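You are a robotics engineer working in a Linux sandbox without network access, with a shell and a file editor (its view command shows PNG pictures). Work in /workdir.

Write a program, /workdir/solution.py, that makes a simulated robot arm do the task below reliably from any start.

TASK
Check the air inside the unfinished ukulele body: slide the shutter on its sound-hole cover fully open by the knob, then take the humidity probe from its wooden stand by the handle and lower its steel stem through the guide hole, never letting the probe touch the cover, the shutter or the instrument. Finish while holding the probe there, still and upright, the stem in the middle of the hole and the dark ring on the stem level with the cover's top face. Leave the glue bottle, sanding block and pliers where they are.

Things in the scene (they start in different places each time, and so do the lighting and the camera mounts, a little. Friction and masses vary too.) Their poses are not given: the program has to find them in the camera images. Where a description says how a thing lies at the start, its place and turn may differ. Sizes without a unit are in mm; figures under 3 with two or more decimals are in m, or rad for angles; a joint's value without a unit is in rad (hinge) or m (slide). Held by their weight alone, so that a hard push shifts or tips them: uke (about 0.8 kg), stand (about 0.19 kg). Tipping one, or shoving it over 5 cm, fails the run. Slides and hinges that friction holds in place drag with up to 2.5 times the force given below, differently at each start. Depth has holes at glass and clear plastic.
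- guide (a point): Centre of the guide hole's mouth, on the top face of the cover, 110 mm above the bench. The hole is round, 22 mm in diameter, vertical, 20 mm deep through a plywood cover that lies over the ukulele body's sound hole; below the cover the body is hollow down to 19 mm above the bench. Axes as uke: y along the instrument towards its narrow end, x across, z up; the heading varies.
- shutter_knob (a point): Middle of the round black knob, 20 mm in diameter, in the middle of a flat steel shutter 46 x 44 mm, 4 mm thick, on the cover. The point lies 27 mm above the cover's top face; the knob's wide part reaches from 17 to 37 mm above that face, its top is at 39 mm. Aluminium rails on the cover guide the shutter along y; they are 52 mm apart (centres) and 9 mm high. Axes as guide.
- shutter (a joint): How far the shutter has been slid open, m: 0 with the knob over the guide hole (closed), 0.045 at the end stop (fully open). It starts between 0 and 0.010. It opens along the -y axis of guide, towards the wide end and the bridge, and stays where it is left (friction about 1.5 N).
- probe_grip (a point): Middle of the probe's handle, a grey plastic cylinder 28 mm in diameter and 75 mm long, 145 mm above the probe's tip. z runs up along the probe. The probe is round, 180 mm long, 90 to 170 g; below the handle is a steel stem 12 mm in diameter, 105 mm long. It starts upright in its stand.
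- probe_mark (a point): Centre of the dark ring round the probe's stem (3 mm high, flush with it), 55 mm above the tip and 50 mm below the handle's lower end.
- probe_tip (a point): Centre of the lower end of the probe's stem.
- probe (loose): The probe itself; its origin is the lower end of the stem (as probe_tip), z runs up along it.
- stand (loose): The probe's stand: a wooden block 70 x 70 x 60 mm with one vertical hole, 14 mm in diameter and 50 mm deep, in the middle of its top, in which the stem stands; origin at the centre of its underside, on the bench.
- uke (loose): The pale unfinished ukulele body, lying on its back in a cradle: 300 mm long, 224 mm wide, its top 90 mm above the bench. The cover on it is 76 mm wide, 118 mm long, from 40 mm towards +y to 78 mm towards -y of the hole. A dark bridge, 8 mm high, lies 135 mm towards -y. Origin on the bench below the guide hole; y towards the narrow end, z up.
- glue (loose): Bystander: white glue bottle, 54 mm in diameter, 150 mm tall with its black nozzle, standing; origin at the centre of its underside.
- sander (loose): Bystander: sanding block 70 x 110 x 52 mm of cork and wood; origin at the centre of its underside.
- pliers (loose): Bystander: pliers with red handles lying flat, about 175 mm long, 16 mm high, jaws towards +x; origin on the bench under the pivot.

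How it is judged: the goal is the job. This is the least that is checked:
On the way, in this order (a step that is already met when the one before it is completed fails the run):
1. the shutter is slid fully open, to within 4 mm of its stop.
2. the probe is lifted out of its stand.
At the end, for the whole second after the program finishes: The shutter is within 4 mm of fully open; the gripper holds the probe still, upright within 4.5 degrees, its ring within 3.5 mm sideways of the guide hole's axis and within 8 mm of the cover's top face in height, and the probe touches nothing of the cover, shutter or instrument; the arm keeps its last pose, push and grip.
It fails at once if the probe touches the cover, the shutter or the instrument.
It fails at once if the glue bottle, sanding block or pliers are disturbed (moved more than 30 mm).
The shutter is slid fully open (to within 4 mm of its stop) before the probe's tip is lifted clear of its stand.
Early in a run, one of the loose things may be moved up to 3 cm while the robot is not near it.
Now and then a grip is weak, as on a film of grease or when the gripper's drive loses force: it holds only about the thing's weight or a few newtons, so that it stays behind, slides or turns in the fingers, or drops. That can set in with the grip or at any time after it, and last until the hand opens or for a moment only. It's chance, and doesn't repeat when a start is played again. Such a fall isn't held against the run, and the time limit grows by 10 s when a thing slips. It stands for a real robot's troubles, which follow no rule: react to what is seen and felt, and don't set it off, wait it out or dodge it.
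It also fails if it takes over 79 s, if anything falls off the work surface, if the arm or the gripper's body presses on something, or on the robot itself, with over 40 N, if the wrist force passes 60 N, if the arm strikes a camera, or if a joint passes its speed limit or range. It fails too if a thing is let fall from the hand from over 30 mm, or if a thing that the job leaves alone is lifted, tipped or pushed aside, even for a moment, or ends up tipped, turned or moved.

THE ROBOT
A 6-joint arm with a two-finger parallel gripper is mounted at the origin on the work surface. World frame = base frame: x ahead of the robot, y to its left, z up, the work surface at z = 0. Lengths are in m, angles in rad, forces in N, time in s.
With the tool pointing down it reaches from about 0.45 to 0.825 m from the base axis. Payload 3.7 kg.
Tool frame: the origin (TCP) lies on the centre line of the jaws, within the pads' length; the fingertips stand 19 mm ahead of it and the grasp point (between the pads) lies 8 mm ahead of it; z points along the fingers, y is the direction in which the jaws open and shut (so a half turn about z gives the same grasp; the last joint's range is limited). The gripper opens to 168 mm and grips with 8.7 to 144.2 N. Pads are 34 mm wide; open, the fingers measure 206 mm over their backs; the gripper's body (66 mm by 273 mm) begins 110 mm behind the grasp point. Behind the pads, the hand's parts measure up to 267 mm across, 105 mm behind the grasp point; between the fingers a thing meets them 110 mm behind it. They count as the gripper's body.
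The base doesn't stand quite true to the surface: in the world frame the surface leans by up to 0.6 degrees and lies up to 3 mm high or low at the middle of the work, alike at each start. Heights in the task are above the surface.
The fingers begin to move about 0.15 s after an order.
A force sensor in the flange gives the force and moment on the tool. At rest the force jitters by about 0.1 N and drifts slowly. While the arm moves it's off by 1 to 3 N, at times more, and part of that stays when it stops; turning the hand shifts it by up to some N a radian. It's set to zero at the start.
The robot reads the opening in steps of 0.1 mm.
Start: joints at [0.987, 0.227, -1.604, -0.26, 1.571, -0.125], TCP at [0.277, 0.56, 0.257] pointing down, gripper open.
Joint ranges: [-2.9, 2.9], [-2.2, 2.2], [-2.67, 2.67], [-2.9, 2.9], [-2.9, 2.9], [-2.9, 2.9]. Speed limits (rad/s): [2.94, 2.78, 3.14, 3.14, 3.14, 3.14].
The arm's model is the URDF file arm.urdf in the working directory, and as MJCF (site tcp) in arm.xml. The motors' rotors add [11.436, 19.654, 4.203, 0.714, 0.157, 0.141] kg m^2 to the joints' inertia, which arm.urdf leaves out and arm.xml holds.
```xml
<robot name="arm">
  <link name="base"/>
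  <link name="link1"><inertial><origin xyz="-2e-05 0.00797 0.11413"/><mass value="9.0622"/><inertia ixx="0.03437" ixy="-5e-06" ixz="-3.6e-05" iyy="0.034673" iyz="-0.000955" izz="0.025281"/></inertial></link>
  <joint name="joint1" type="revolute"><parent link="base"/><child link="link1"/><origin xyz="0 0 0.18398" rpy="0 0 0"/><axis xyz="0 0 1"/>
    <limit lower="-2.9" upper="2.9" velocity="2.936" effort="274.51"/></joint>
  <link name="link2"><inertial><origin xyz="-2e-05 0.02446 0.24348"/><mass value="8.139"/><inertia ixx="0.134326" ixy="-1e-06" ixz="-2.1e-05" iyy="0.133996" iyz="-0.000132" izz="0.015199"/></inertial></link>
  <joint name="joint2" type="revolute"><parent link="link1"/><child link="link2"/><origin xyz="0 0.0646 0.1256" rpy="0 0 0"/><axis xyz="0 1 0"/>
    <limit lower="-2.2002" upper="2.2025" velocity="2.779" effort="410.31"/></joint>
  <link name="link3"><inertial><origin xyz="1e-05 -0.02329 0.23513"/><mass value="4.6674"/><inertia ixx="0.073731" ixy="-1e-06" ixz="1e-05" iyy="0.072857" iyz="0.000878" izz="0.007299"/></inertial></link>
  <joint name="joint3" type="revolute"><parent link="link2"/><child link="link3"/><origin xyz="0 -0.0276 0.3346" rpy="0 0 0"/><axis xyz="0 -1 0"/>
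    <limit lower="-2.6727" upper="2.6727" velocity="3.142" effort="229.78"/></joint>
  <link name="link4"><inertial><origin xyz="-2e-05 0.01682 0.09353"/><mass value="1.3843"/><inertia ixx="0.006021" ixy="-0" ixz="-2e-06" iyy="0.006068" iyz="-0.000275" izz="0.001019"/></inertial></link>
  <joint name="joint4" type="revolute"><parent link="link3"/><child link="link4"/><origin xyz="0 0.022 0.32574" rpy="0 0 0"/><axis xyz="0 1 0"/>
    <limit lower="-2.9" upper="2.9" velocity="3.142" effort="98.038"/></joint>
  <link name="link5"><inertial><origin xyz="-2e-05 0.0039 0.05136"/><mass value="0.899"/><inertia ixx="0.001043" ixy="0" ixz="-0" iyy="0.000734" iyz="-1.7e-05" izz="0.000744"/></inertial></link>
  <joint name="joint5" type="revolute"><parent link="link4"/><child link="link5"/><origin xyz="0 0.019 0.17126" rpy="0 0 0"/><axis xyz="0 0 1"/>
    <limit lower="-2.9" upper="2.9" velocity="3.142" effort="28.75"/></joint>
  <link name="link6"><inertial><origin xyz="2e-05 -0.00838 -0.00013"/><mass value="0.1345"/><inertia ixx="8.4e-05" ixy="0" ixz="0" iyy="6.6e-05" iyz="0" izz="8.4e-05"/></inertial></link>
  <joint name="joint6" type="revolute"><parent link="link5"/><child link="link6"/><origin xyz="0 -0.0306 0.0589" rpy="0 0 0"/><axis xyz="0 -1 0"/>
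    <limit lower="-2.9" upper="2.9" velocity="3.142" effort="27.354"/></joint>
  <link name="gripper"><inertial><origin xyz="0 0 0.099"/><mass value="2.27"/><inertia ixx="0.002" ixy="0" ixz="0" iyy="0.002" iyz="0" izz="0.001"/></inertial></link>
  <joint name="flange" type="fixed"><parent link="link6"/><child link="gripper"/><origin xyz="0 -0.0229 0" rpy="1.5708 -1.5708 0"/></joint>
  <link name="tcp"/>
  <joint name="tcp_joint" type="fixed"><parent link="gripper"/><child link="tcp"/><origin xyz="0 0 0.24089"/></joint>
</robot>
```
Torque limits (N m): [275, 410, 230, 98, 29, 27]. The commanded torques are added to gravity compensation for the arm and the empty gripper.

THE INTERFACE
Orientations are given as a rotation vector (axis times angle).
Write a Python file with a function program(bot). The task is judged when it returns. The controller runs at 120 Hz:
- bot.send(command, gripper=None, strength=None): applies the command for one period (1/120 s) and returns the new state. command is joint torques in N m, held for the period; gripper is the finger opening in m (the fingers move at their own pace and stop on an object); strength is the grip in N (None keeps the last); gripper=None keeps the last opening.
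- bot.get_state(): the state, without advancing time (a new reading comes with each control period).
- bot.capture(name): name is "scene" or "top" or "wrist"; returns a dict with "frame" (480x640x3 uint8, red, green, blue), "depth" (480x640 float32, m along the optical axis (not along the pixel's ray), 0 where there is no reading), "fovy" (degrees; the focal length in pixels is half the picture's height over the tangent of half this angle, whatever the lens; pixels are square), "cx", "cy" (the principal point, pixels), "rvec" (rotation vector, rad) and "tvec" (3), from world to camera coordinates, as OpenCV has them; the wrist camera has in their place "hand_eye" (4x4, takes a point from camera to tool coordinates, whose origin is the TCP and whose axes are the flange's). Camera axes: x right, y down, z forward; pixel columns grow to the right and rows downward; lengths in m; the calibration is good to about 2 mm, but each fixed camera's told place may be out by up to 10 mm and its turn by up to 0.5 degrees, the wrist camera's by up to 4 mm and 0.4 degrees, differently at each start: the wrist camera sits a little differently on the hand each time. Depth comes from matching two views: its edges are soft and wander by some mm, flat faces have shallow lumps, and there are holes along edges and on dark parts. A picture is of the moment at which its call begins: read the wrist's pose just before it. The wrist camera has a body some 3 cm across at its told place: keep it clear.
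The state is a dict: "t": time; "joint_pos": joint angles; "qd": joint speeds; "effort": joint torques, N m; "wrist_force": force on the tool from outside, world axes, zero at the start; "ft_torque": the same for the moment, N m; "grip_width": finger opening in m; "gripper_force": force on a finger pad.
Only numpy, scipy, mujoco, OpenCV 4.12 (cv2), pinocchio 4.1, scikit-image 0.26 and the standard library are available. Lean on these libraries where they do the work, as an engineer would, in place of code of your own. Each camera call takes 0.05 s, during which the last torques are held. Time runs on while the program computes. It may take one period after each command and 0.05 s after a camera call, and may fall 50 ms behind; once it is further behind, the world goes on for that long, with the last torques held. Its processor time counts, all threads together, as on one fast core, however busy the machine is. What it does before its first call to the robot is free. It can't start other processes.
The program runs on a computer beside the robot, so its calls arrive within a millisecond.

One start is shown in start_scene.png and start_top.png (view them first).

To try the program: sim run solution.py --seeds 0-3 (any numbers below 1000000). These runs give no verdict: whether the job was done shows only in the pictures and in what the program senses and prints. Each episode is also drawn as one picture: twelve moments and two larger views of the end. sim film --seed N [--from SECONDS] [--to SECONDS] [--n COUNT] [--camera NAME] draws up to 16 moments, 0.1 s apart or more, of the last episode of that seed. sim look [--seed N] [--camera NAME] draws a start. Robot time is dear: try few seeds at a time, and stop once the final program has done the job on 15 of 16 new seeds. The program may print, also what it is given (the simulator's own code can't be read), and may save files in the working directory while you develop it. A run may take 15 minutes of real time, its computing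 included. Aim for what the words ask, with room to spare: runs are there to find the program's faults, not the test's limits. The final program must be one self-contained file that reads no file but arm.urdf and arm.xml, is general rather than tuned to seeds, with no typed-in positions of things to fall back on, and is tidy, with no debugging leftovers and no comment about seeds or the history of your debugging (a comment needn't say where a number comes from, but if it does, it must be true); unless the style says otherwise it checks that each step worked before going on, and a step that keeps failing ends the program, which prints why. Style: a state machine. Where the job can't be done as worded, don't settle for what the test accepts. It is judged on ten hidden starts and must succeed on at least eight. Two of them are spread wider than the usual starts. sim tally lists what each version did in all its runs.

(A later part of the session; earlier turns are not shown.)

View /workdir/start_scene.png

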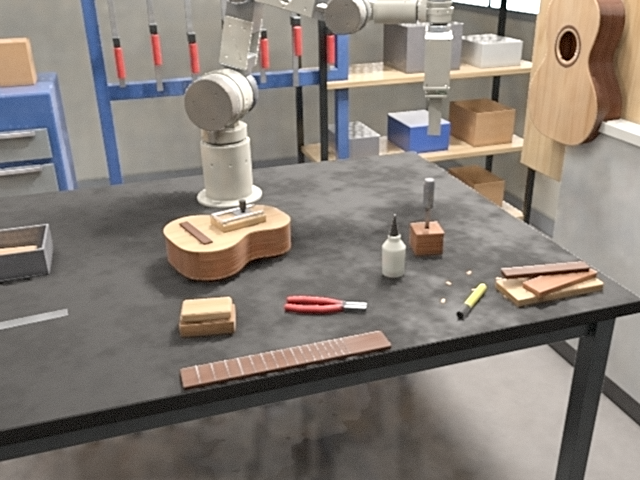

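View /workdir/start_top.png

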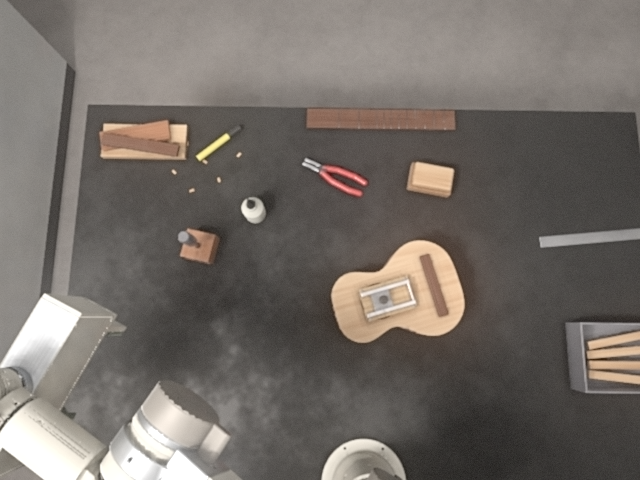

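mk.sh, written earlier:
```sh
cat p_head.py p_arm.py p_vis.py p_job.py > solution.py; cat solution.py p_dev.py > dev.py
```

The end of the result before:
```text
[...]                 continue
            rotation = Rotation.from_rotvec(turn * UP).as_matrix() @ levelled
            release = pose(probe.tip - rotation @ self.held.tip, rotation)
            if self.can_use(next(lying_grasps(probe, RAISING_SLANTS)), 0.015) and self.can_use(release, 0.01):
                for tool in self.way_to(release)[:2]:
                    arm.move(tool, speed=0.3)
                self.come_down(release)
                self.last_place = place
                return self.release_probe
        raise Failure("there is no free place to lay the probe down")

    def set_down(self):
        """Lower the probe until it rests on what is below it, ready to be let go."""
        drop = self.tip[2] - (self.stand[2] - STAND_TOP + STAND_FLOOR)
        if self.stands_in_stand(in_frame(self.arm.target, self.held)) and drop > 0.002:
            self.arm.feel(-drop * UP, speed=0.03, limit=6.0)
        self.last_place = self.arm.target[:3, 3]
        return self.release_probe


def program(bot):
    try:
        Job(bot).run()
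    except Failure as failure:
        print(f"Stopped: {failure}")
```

```bash
cd /workdir; cat > f_w1.py <<'E'
class DevJob(Job):
    weak=0
    def grip_is_weak(s):
        if s.weak==0 and s.held is not None and sideways(s.tip-s.cover.hole)<.01 and s.tip[2]<.09: s.weak=1
        return s.weak==1 or super().grip_is_weak()
    def release_probe(s):
        s.weak=2; return super().release_probe()
    def set_down(s):
        print('tip-stand',(s.tip-s.stand)*1e3); return super().set_down()
    def measure_cover(s):
        c=super().measure_cover(); print(np.round(c.hole*1e3,1),end=' '); return c
E
cp f_drop.py f_w2.py; sed -i '/KEEP=True/d' f_w2.py; cat >> f_w2.py <<'E'
    weak=0
    def grip_is_weak(s):
        if s.weak==0 and s.n>1 and s.tip[2]>.15 and sideways(s.arm.target[:3,3]-s.grasp[:3,3])>.05: s.weak=1
        return s.weak==1 or super().grip_is_weak()
    def release_probe(s):
        if s.weak==1: s.weak=2
        return super().release_probe()
E
cat dev.py f_w1.py > dev_d.py; sim run dev_d.py --seeds 17;  cat dev.py f_w2.py > dev_m.py; sim run dev_m.py --seeds 18 | cut -c1-300
```

```text
seed 17: ran (48.08 s, 0.82 s of it while the program computed)
  peaks (forces smoothed over 0.04 s; joint_speed as a share of its limit): {'wrist_N': 9.54, 'joint_speed': 0.73}
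  printed:
    [0.0 survey] [0.2 calibrate] [478.9 -94.3 112. ]
    [ 478.2 -117.   112.1]
    [ 481.3 -114.7  112. ]
    [ 479.4 -110.9  112. ]
    [9.2 approach_knob] [ 478.4 -114.6  112.2]
    [10.6 grip_knob] [12.1 slide_shutter] [14.2 check_shutter] [ 478.5 -114.   112.1]
    [15.9 locate_probe] [17.7 approach_probe] [19.7 grip_probe] [21.1 lift_probe] [22.1 carry_probe] [24.9 aim_probe] [ 478.3 -114.9  112. ]
    [25.8 insert_probe] [27.3 assess_slip] The grip gave way; the probe moved 0 mm.
    [27.8 return_probe] [32.7 set_down] tip-stand [ 0.2228  0.5737 -7.824 ]
    [34.1 release_probe] [35.2 locate_probe] [36.1 approach_probe] [38.0 grip_probe] [39.4 lift_probe] [40.5 carry_probe] [43.2 aim_probe] [ 478.3 -114.4  111.9]
    [44.1 insert_probe] [46.1 confirm] Done: ring 1.0 mm off the axis, -0.0 mm in height, lean 0.4 degrees, shutter open 45.5 mm
    key 133719
seed 17 drawn, picture: /workdir/pics/film_27_17.png
1 run
seed 18: ran (82.33 s, 1.36 s of it while the program computed)
  peaks (forces smoothed over 0.04 s; joint_speed as a share of its limit): {'wrist_N': 11.12, 'joint_speed': 0.73}
  printed:
    [0.0 survey] [0.2 calibrate] [7.3 approach_knob] [8.0 grip_knob] [9.5 slide_shutter] [11.8 check_shutter] [13.5 locate_probe] [15.2 approach_probe] [17.1 grip_probe] probe Probe(tip=array([0.4519, 0.3703, 0.0098]), axis=array([0.0009, 0.0019, 1.    ])) held Probe(tip=array([0.  , 0.  , 0.13]), a
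    Probe(tip=array([0.0009, 0.0004, 0.1301]), axis=array([-0.005 ,  0.0013, -1.    ])) 0.027
    [18.5 lift_probe] [19.6 carry_probe] drop at [0.4733 0.0836 0.    ] [0.3893 0.9211 0.    ]
    [25.6 assess_slip] The probe has dropped.
    [26.0 locate_probe] [27.2 approach_probe] [34.8 grip_probe] probe Probe(tip=array([0.475 , 0.0884, 0.0152]), axis=array([ 0.3888,  0.9213, -0.0054])) held Probe(tip=array([0.124 , 0.    , 0.0063]), axis=array([-1.    ,  0.    ,  0.0054])) q [ 0.2301  0.2742 -2.0623 -0.7657  1.5708  2.2002]
    Probe(tip=array([0.124 , 0.    , 0.0063]), axis=array([-1.    ,  0.    ,  0.0054])) 0.02724
    [37.6 relay_probe] [43.0 release_probe] [44.2 locate_probe] [46.4 approach_probe] [50.0 grip_probe] probe Probe(tip=array([0.5155, 0.0599, 0.0155]), axis=array([-0.3744,  0.9273, -0.0048])) held Probe(tip=array([0.0969, 0.    , 0.1045]), axis=array([-0.7463, -0.    , -0.6656])) q [ 0.7271  0.367
    Probe(tip=array([0.0987, 0.0006, 0.1017]), axis=array([-0.746 , -0.0015, -0.6659])) 0.027120000000000002
    [52.9 lift_probe] [53.9 carry_probe] [56.0 assess_slip] The grip gave way; the probe moved 0 mm.
    [56.5 lay_back] [61.9 release_probe] [63.0 locate_probe] [65.9 approach_probe] [69.3 grip_probe] probe Probe(tip=array([0.5153, 0.0596, 0.0153]), axis=array([-0.3695,  0.9292, -0.0032])) held Probe(tip=array([0.0968, 0.    , 0.1047]), axis=array([-0.7453, -0.    , -0.6667])) q [ 0.7256  0.3694 -
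    Probe(tip=array([0.0986, 0.0004, 0.1016]), axis=array([-0.7456, -0.0003, -0.6664])) 0.027120000000000002
    [72.1 lift_probe] [72.5 assess_slip] The grip gave way; the probe moved 7 mm.
    [73.0 carry_probe] [76.7 aim_probe] cover [ 1.4331  2.9571 -1.4598] [ 0.277   0.3471 -1.2545  0.3375  0.8434 -1.0458] Probe(tip=array([0.0937, 0.0004, 0.1066]), axis=array([-0.7179,  0.0002, -0.6961]))
    [78.4 insert_probe] refine [-0.0219  0.043   0.1489]
    [80.3 confirm] refine [ 0.1982 -0.0683 -0.1042]
    Done: ring 0.4 mm off the axis, +0.6 mm in height, lean 0.1 degrees, shutter open 44.8 mm
    key 123322
seed 18 drawn, picture: /workdir/pics/film_28_18.png
1 run
```

```bash
cd /workdir; cat > summ.py <<'E'
import sys,re
for l in sys.stdin:
    m=re.match(r'\s+([\d.]+) s  (\w+)',l)
    if m: print(m[2].split('_')[0]+('_k' if 'knob' in m[2] else ''),end=' ')
    elif 'printed' not in l and 'drawn' not in l: print(l.strip().replace('(forces smoothed over 0.04 s; joint_speed as a share of its limit)',''))
E
sim run solution.py --seeds 100-107 | python summ.py
```

```text
seed 100: ran (29.06 s, 0.19 s of it while the program computed)
peaks : {'wrist_N': 5.96, 'joint_speed': 0.73}
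survey calibrate approach_k grip_k slide check locate approach grip lift carry aim insert confirm Done: ring 0.5 mm off the axis, +0.2 mm in height, lean 0.3 degrees, shutter open 45.5 mm
seed 101: ran (29.07 s, 0.36 s of it while the program computed)
peaks : {'wrist_N': 6.61, 'joint_speed': 0.73}
survey calibrate approach_k grip_k slide check locate approach grip lift carry aim insert confirm Done: ring 0.4 mm off the axis, +0.1 mm in height, lean 0.2 degrees, shutter open 45.4 mm
seed 102: ran (27.06 s, 0.28 s of it while the program computed)
peaks : {'wrist_N': 4.87, 'joint_speed': 0.73}
survey calibrate approach_k grip_k slide check locate approach grip lift carry aim insert confirm Done: ring 1.0 mm off the axis, -0.1 mm in height, lean 0.3 degrees, shutter open 45.4 mm
seed 103: ran (26.4 s, 0.31 s of it while the program computed)
peaks : {'wrist_N': 6.75, 'joint_speed': 0.73}
survey calibrate approach_k grip_k slide check locate approach grip lift carry aim insert confirm Done: ring 0.5 mm off the axis, +0.4 mm in height, lean 0.4 degrees, shutter open 44.9 mm
seed 104: ran (28.86 s, 0.29 s of it while the program computed)
peaks : {'wrist_N': 6.11, 'joint_speed': 0.73}
survey calibrate approach_k grip_k slide check locate approach grip lift carry aim insert confirm Done: ring 0.4 mm off the axis, +0.0 mm in height, lean 0.2 degrees, shutter open 45.3 mm
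seed 105: ran (31.65 s, 0.09 s of it while the program computed)
peaks : {'wrist_N': 5.81, 'joint_speed': 0.73}
survey calibrate approach_k grip_k slide check locate approach grip lift assess The grip gave way; the probe moved 1 mm.
set release locate approach grip lift carry aim insert confirm Done: ring 0.6 mm off the axis, -0.0 mm in height, lean 0.1 degrees, shutter open 45.0 mm
seed 106: ran (29.46 s, 0.25 s of it while the program computed)
peaks : {'wrist_N': 6.56, 'joint_speed': 0.73}
survey calibrate approach_k grip_k slide check locate approach grip lift carry assess The grip gave way; the probe moved 5 mm.
carry aim insert confirm Done: ring 0.5 mm off the axis, +0.0 mm in height, lean 0.3 degrees, shutter open 45.3 mm
seed 107: ran (29.57 s, 0.18 s of it while the program computed)
peaks : {'wrist_N': 5.35, 'joint_speed': 0.73}
survey calibrate approach_k grip_k slide check locate approach grip lift carry aim insert confirm Done: ring 0.9 mm off the axis, -0.0 mm in height, lean 0.2 degrees, shutter open 44.7 mm
8 run
```

```bash
cd /workdir; sim run solution.py --seeds 108-115 | python summ.py; python - <<'E'
import cv2,glob,numpy as np
W=[];T=[]
for s in range(100,116):
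    im=cv2.imread(glob.glob(f'pics/film_*_{s}.png')[0]);W.append(cv2.putText(cv2.resize(im[675+150:675+330,190:410],None,fx=2,fy=2,interpolation=cv2.INTER_CUBIC),str(s),(5,25),0,.8,(0,0,255),2))
    T.append(np.vstack([im[0:225,0:300],im[450:675,900:1200]]))
cv2.imwrite('m.png',np.vstack([np.hstack(W[i:i+4]) for i in range(0,16,4)]))
cv2.imwrite('m2.png',np.vstack([np.hstack([t[:,20:270] for t in T[i:i+8]]) for i in (0,8)]))
E
```

View /workdir/m.png

View /workdir/m2.png

```text
seed 108: ran (25.58 s, 0.23 s of it while the program computed)
peaks : {'wrist_N': 5.71, 'joint_speed': 0.73}
survey calibrate approach_k grip_k slide check locate approach grip lift carry aim insert confirm Done: ring 0.3 mm off the axis, +0.1 mm in height, lean 0.2 degrees, shutter open 44.9 mm
seed 109: ran (28.37 s, 0.24 s of it while the program computed)
peaks : {'wrist_N': 6.9, 'joint_speed': 0.73}
survey calibrate approach_k grip_k slide check locate approach grip lift carry aim insert confirm Done: ring 0.5 mm off the axis, -0.0 mm in height, lean 0.1 degrees, shutter open 45.7 mm
seed 110: ran (28.49 s, 0.23 s of it while the program computed)
peaks : {'wrist_N': 6.18, 'joint_speed': 0.73}
survey calibrate approach_k grip_k slide check locate approach grip lift carry aim insert confirm Done: ring 0.6 mm off the axis, +0.0 mm in height, lean 0.3 degrees, shutter open 45.3 mm
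seed 111: ran (29.79 s, 0.4 s of it while the program computed)
peaks : {'wrist_N': 5.63, 'joint_speed': 0.73}
survey calibrate approach_k grip_k slide check locate approach grip lift carry aim insert confirm Done: ring 0.6 mm off the axis, -0.0 mm in height, lean 0.3 degrees, shutter open 44.9 mm
seed 112: ran (29.79 s, 0.08 s of it while the program computed)
peaks : {'wrist_N': 6.65, 'joint_speed': 0.73}
survey calibrate approach_k grip_k slide check locate approach grip lift carry assess The grip gave way; the probe moved 5 mm.
carry aim insert confirm Done: ring 0.5 mm off the axis, +0.3 mm in height, lean 0.1 degrees, shutter open 45.8 mm
seed 113: ran (29.17 s, 0.07 s of it while the program computed)
peaks : {'wrist_N': 7.86, 'joint_speed': 0.73}
survey calibrate approach_k grip_k slide check locate approach grip lift carry aim insert confirm Done: ring 0.6 mm off the axis, +0.2 mm in height, lean 0.1 degrees, shutter open 44.9 mm
seed 114: ran (30.17 s, 0.37 s of it while the program computed)
peaks : {'wrist_N': 7.3, 'joint_speed': 0.73}
survey calibrate approach_k grip_k slide check locate approach grip lift carry aim insert confirm Done: ring 0.3 mm off the axis, +0.1 mm in height, lean 0.1 degrees, shutter open 45.0 mm
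seed 115: ran (29.47 s, 0.61 s of it while the program computed)
peaks : {'wrist_N': 7.48, 'joint_speed': 0.73}
survey calibrate approach_k grip_k slide check locate approach grip lift carry aim insert confirm Done: ring 0.6 mm off the axis, +0.4 mm in height, lean 0.3 degrees, shutter open 45.1 mm
8 run
```

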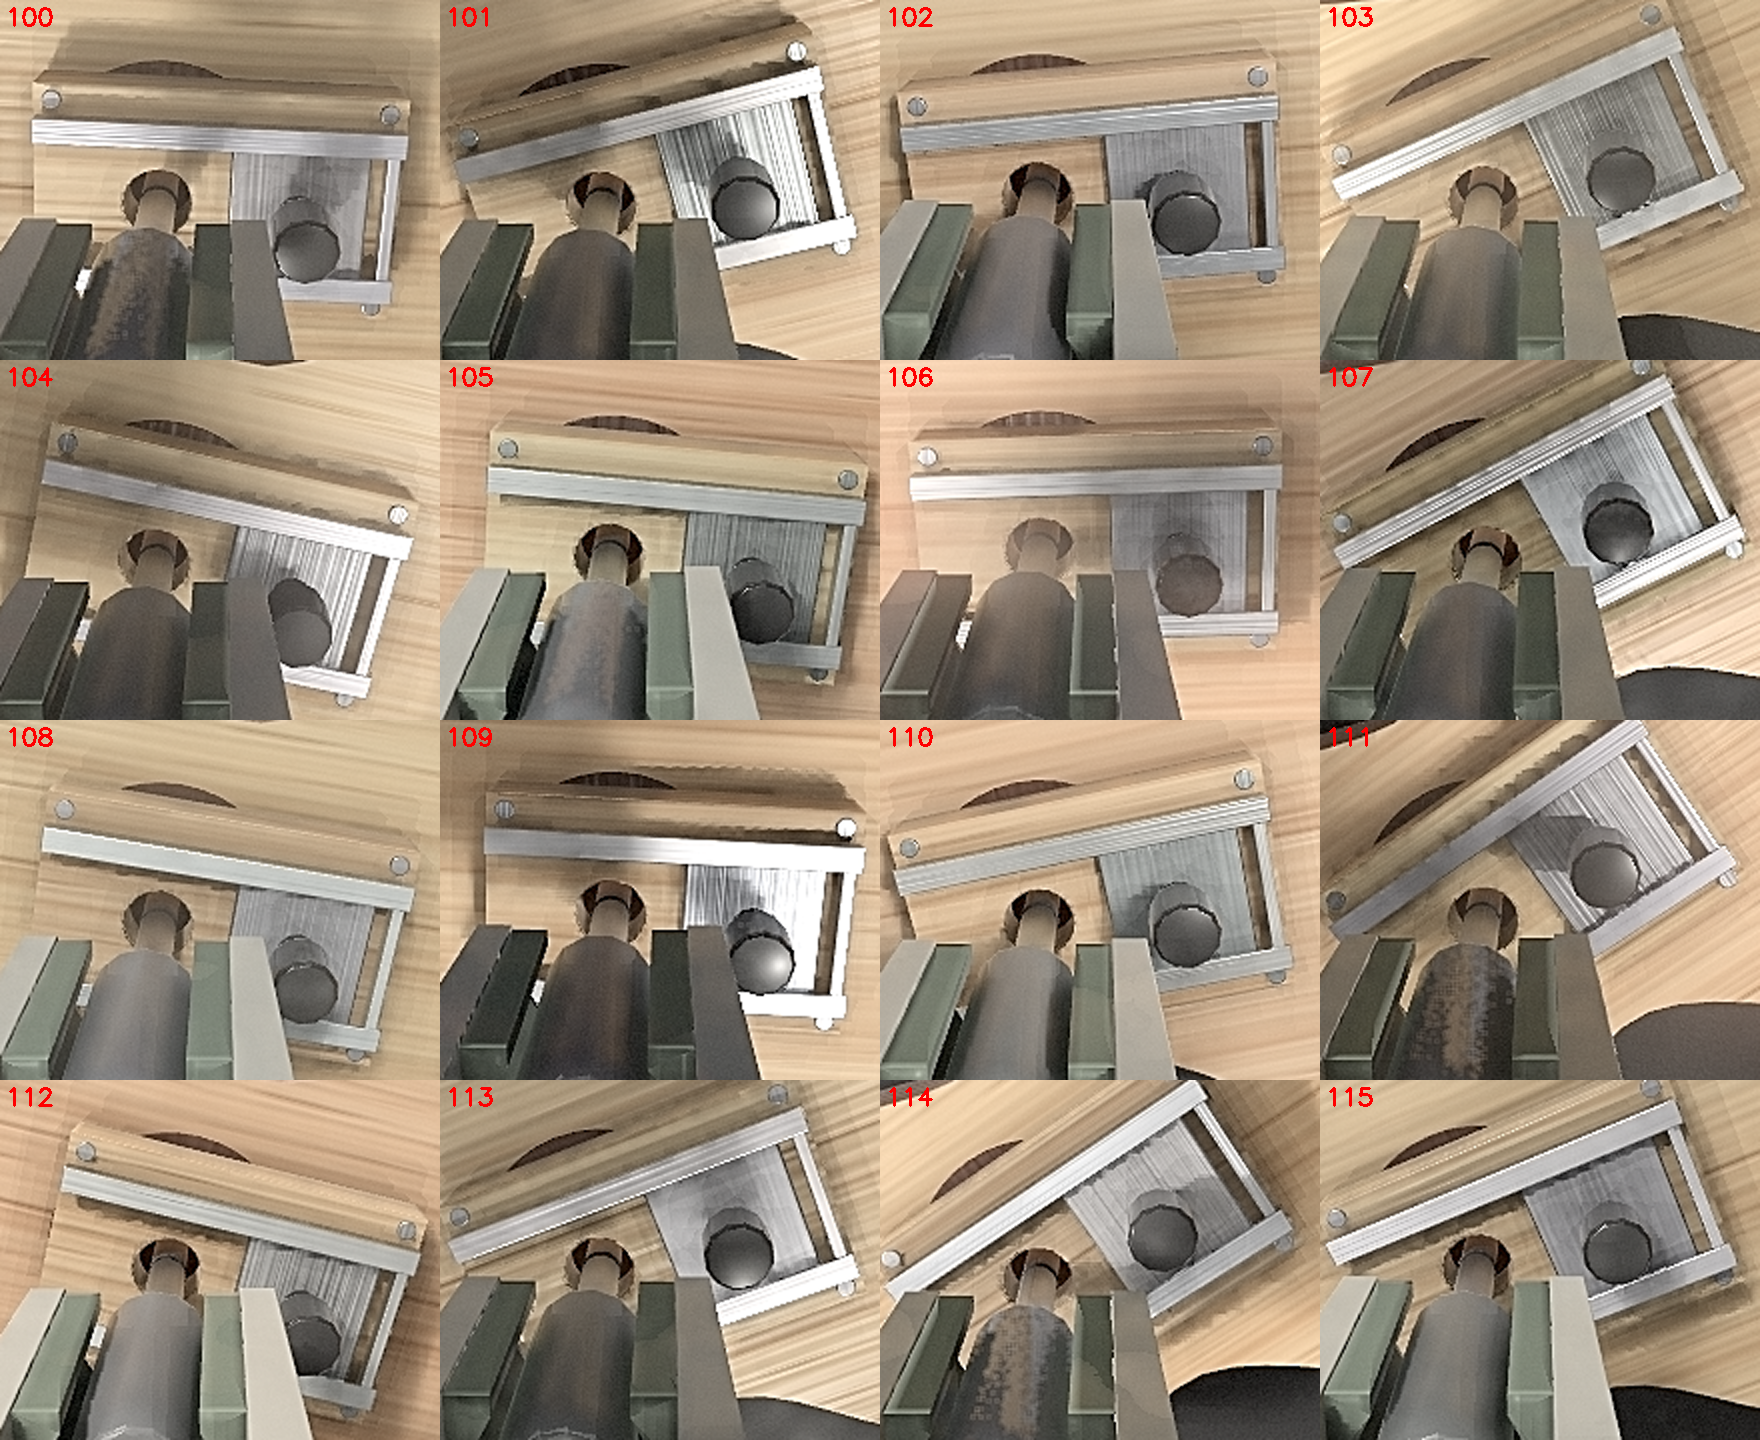

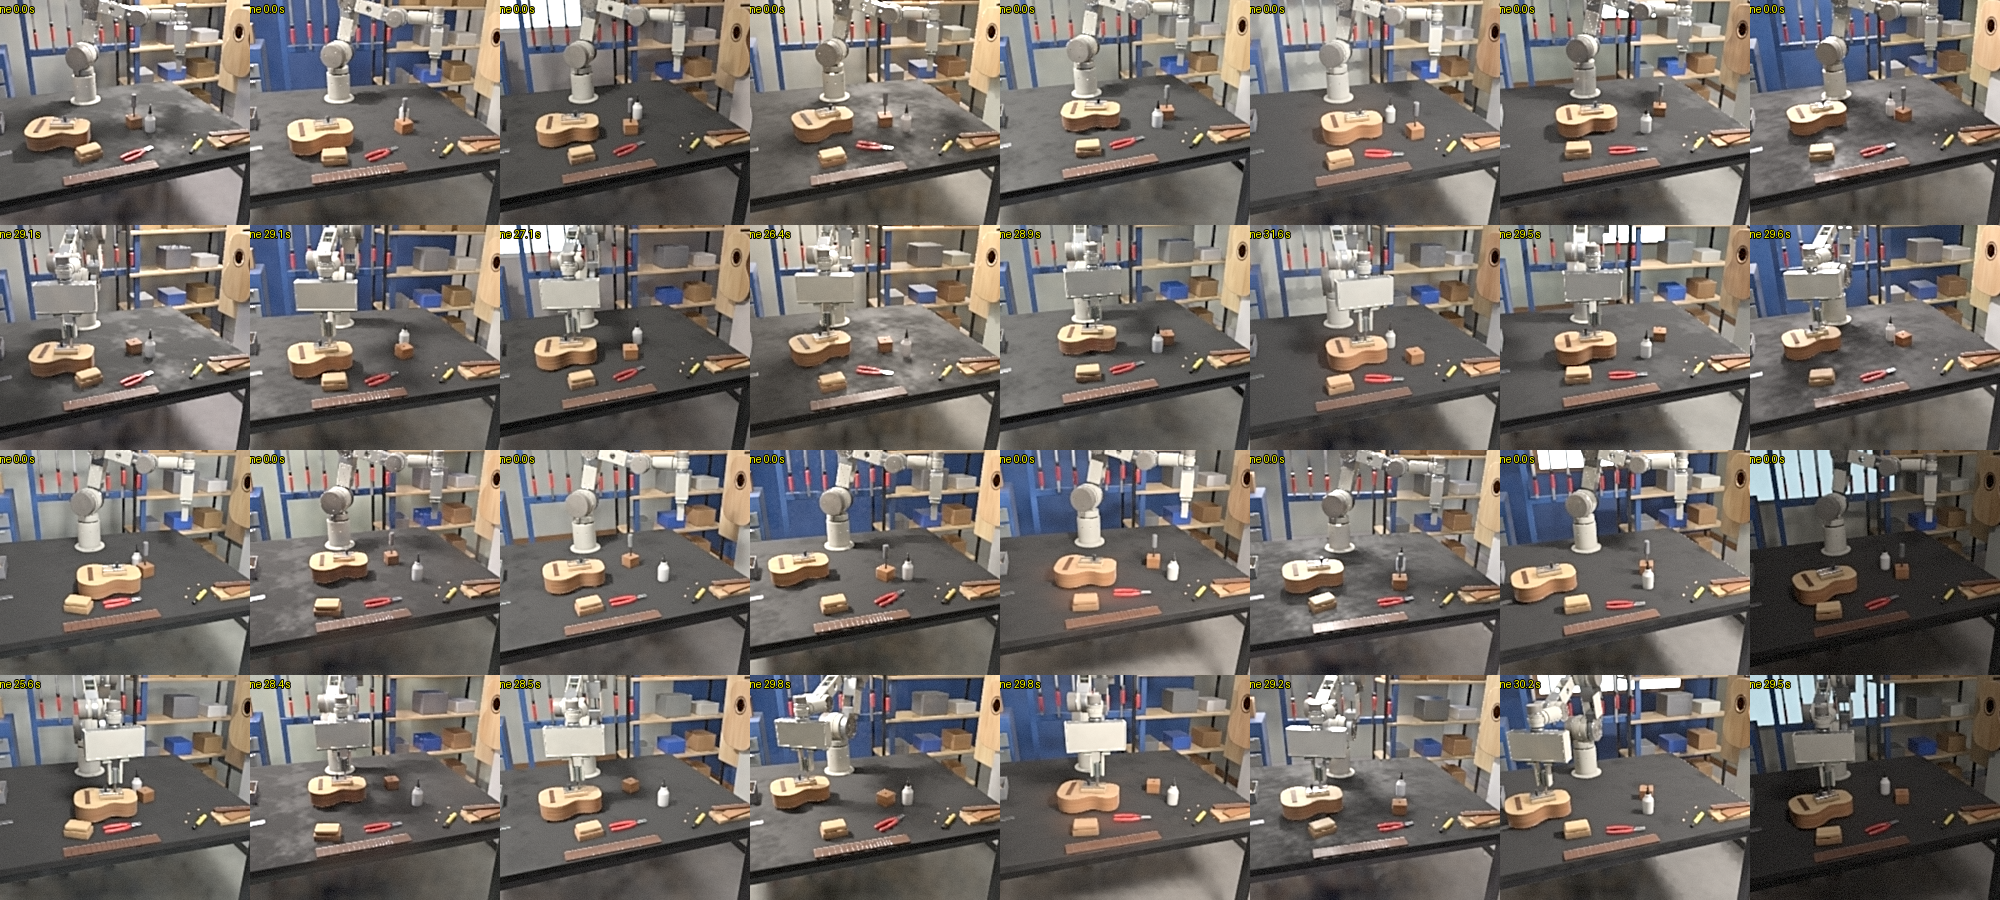

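```bash
cd /workdir; python - <<'E'
import ast,re
s=open('solution.py').read();t=ast.parse(s)
names={n.name for n in ast.walk(t) if isinstance(n,(ast.FunctionDef,ast.ClassDef))}|{n.id for n in ast.walk(t) if isinstance(n,ast.Name) and isinstance(n.ctx,ast.Store)}|{a.name for n in ast.walk(t) if isinstance(n,(ast.Import,ast.ImportFrom)) for a in n.names}
print('used once:',[n for n in names if len(re.findall(r'\b'+n+r'\b',s))<2], len(s.splitlines()))
E
grep -n -i "seed\|debug\|pickle\|open(" solution.py; sim tally; mkdir -p dev_files; mv base.py cov.py dev*.py f_*.py g?.py lib.py mk.sh p_*.py summ.py t?.py v.py m.png m2.png dev_files/; rm -rf d __pycache__; ls
```

```text
used once: ['numpy', 'program'] 1057
versions 1-5: 6 runs
version 6, dev.py: 8 runs, on seeds 4-11; peak wrist force 10 N, highest fall 0 mm, largest shift of a thing to be left alone 0 mm
version 7, dev_r.py: 1 runs, on seeds 7; peak wrist force 9 N, highest fall 0 mm, largest shift of a thing to be left alone 0 mm
version 8, dev_d.py: 1 runs, on seeds 12; peak wrist force 39 N, highest fall 0 mm, largest shift of a thing to be left alone 0 mm
version 9, dev_d.py: 1 runs, on seeds 12; peak wrist force 8 N, highest fall 115 mm, largest shift of a thing to be left alone 0 mm
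version 10, dev_d.py: 2 runs, on seeds 13-14; peak wrist force 7 N, highest fall 129 mm, largest shift of a thing to be left alone 0 mm
version 11, dev_d.py: 2 runs, on seeds 13-14; peak wrist force 27 N, highest fall 142 mm, largest shift of a thing to be left alone 0 mm
version 12, dev_d.py: 2 runs, on seeds 12-13; peak wrist force 8 N, highest fall 140 mm, largest shift of a thing to be left alone 0 mm
version 13, dev_d.py: 1 runs, on seeds 14; peak wrist force 16 N, highest fall 158 mm, largest shift of a thing to be left alone 0 mm
version 14, dev_m.py: 2 runs, on seeds 15-16; peak wrist force 12 N, highest fall 281 mm, largest shift of a thing to be left alone 0 mm
version 15, dev_d.py: 1 runs, on seeds 17; peak wrist force 10 N, highest fall 0 mm, largest shift of a thing to be left alone 0 mm
version 16, dev_m.py: 1 runs, on seeds 18; peak wrist force 11 N, highest fall 116 mm, largest shift of a thing to be left alone 0 mm
version 17, solution.py as it stands: 16 runs, on seeds 100-115; peak wrist force 8 N, highest fall 0 mm, largest shift of a thing to be left alone 0 mm
arm.urdf
arm.xml
dev_files
pics
solution.py
start_scene.png
start_top.png
```

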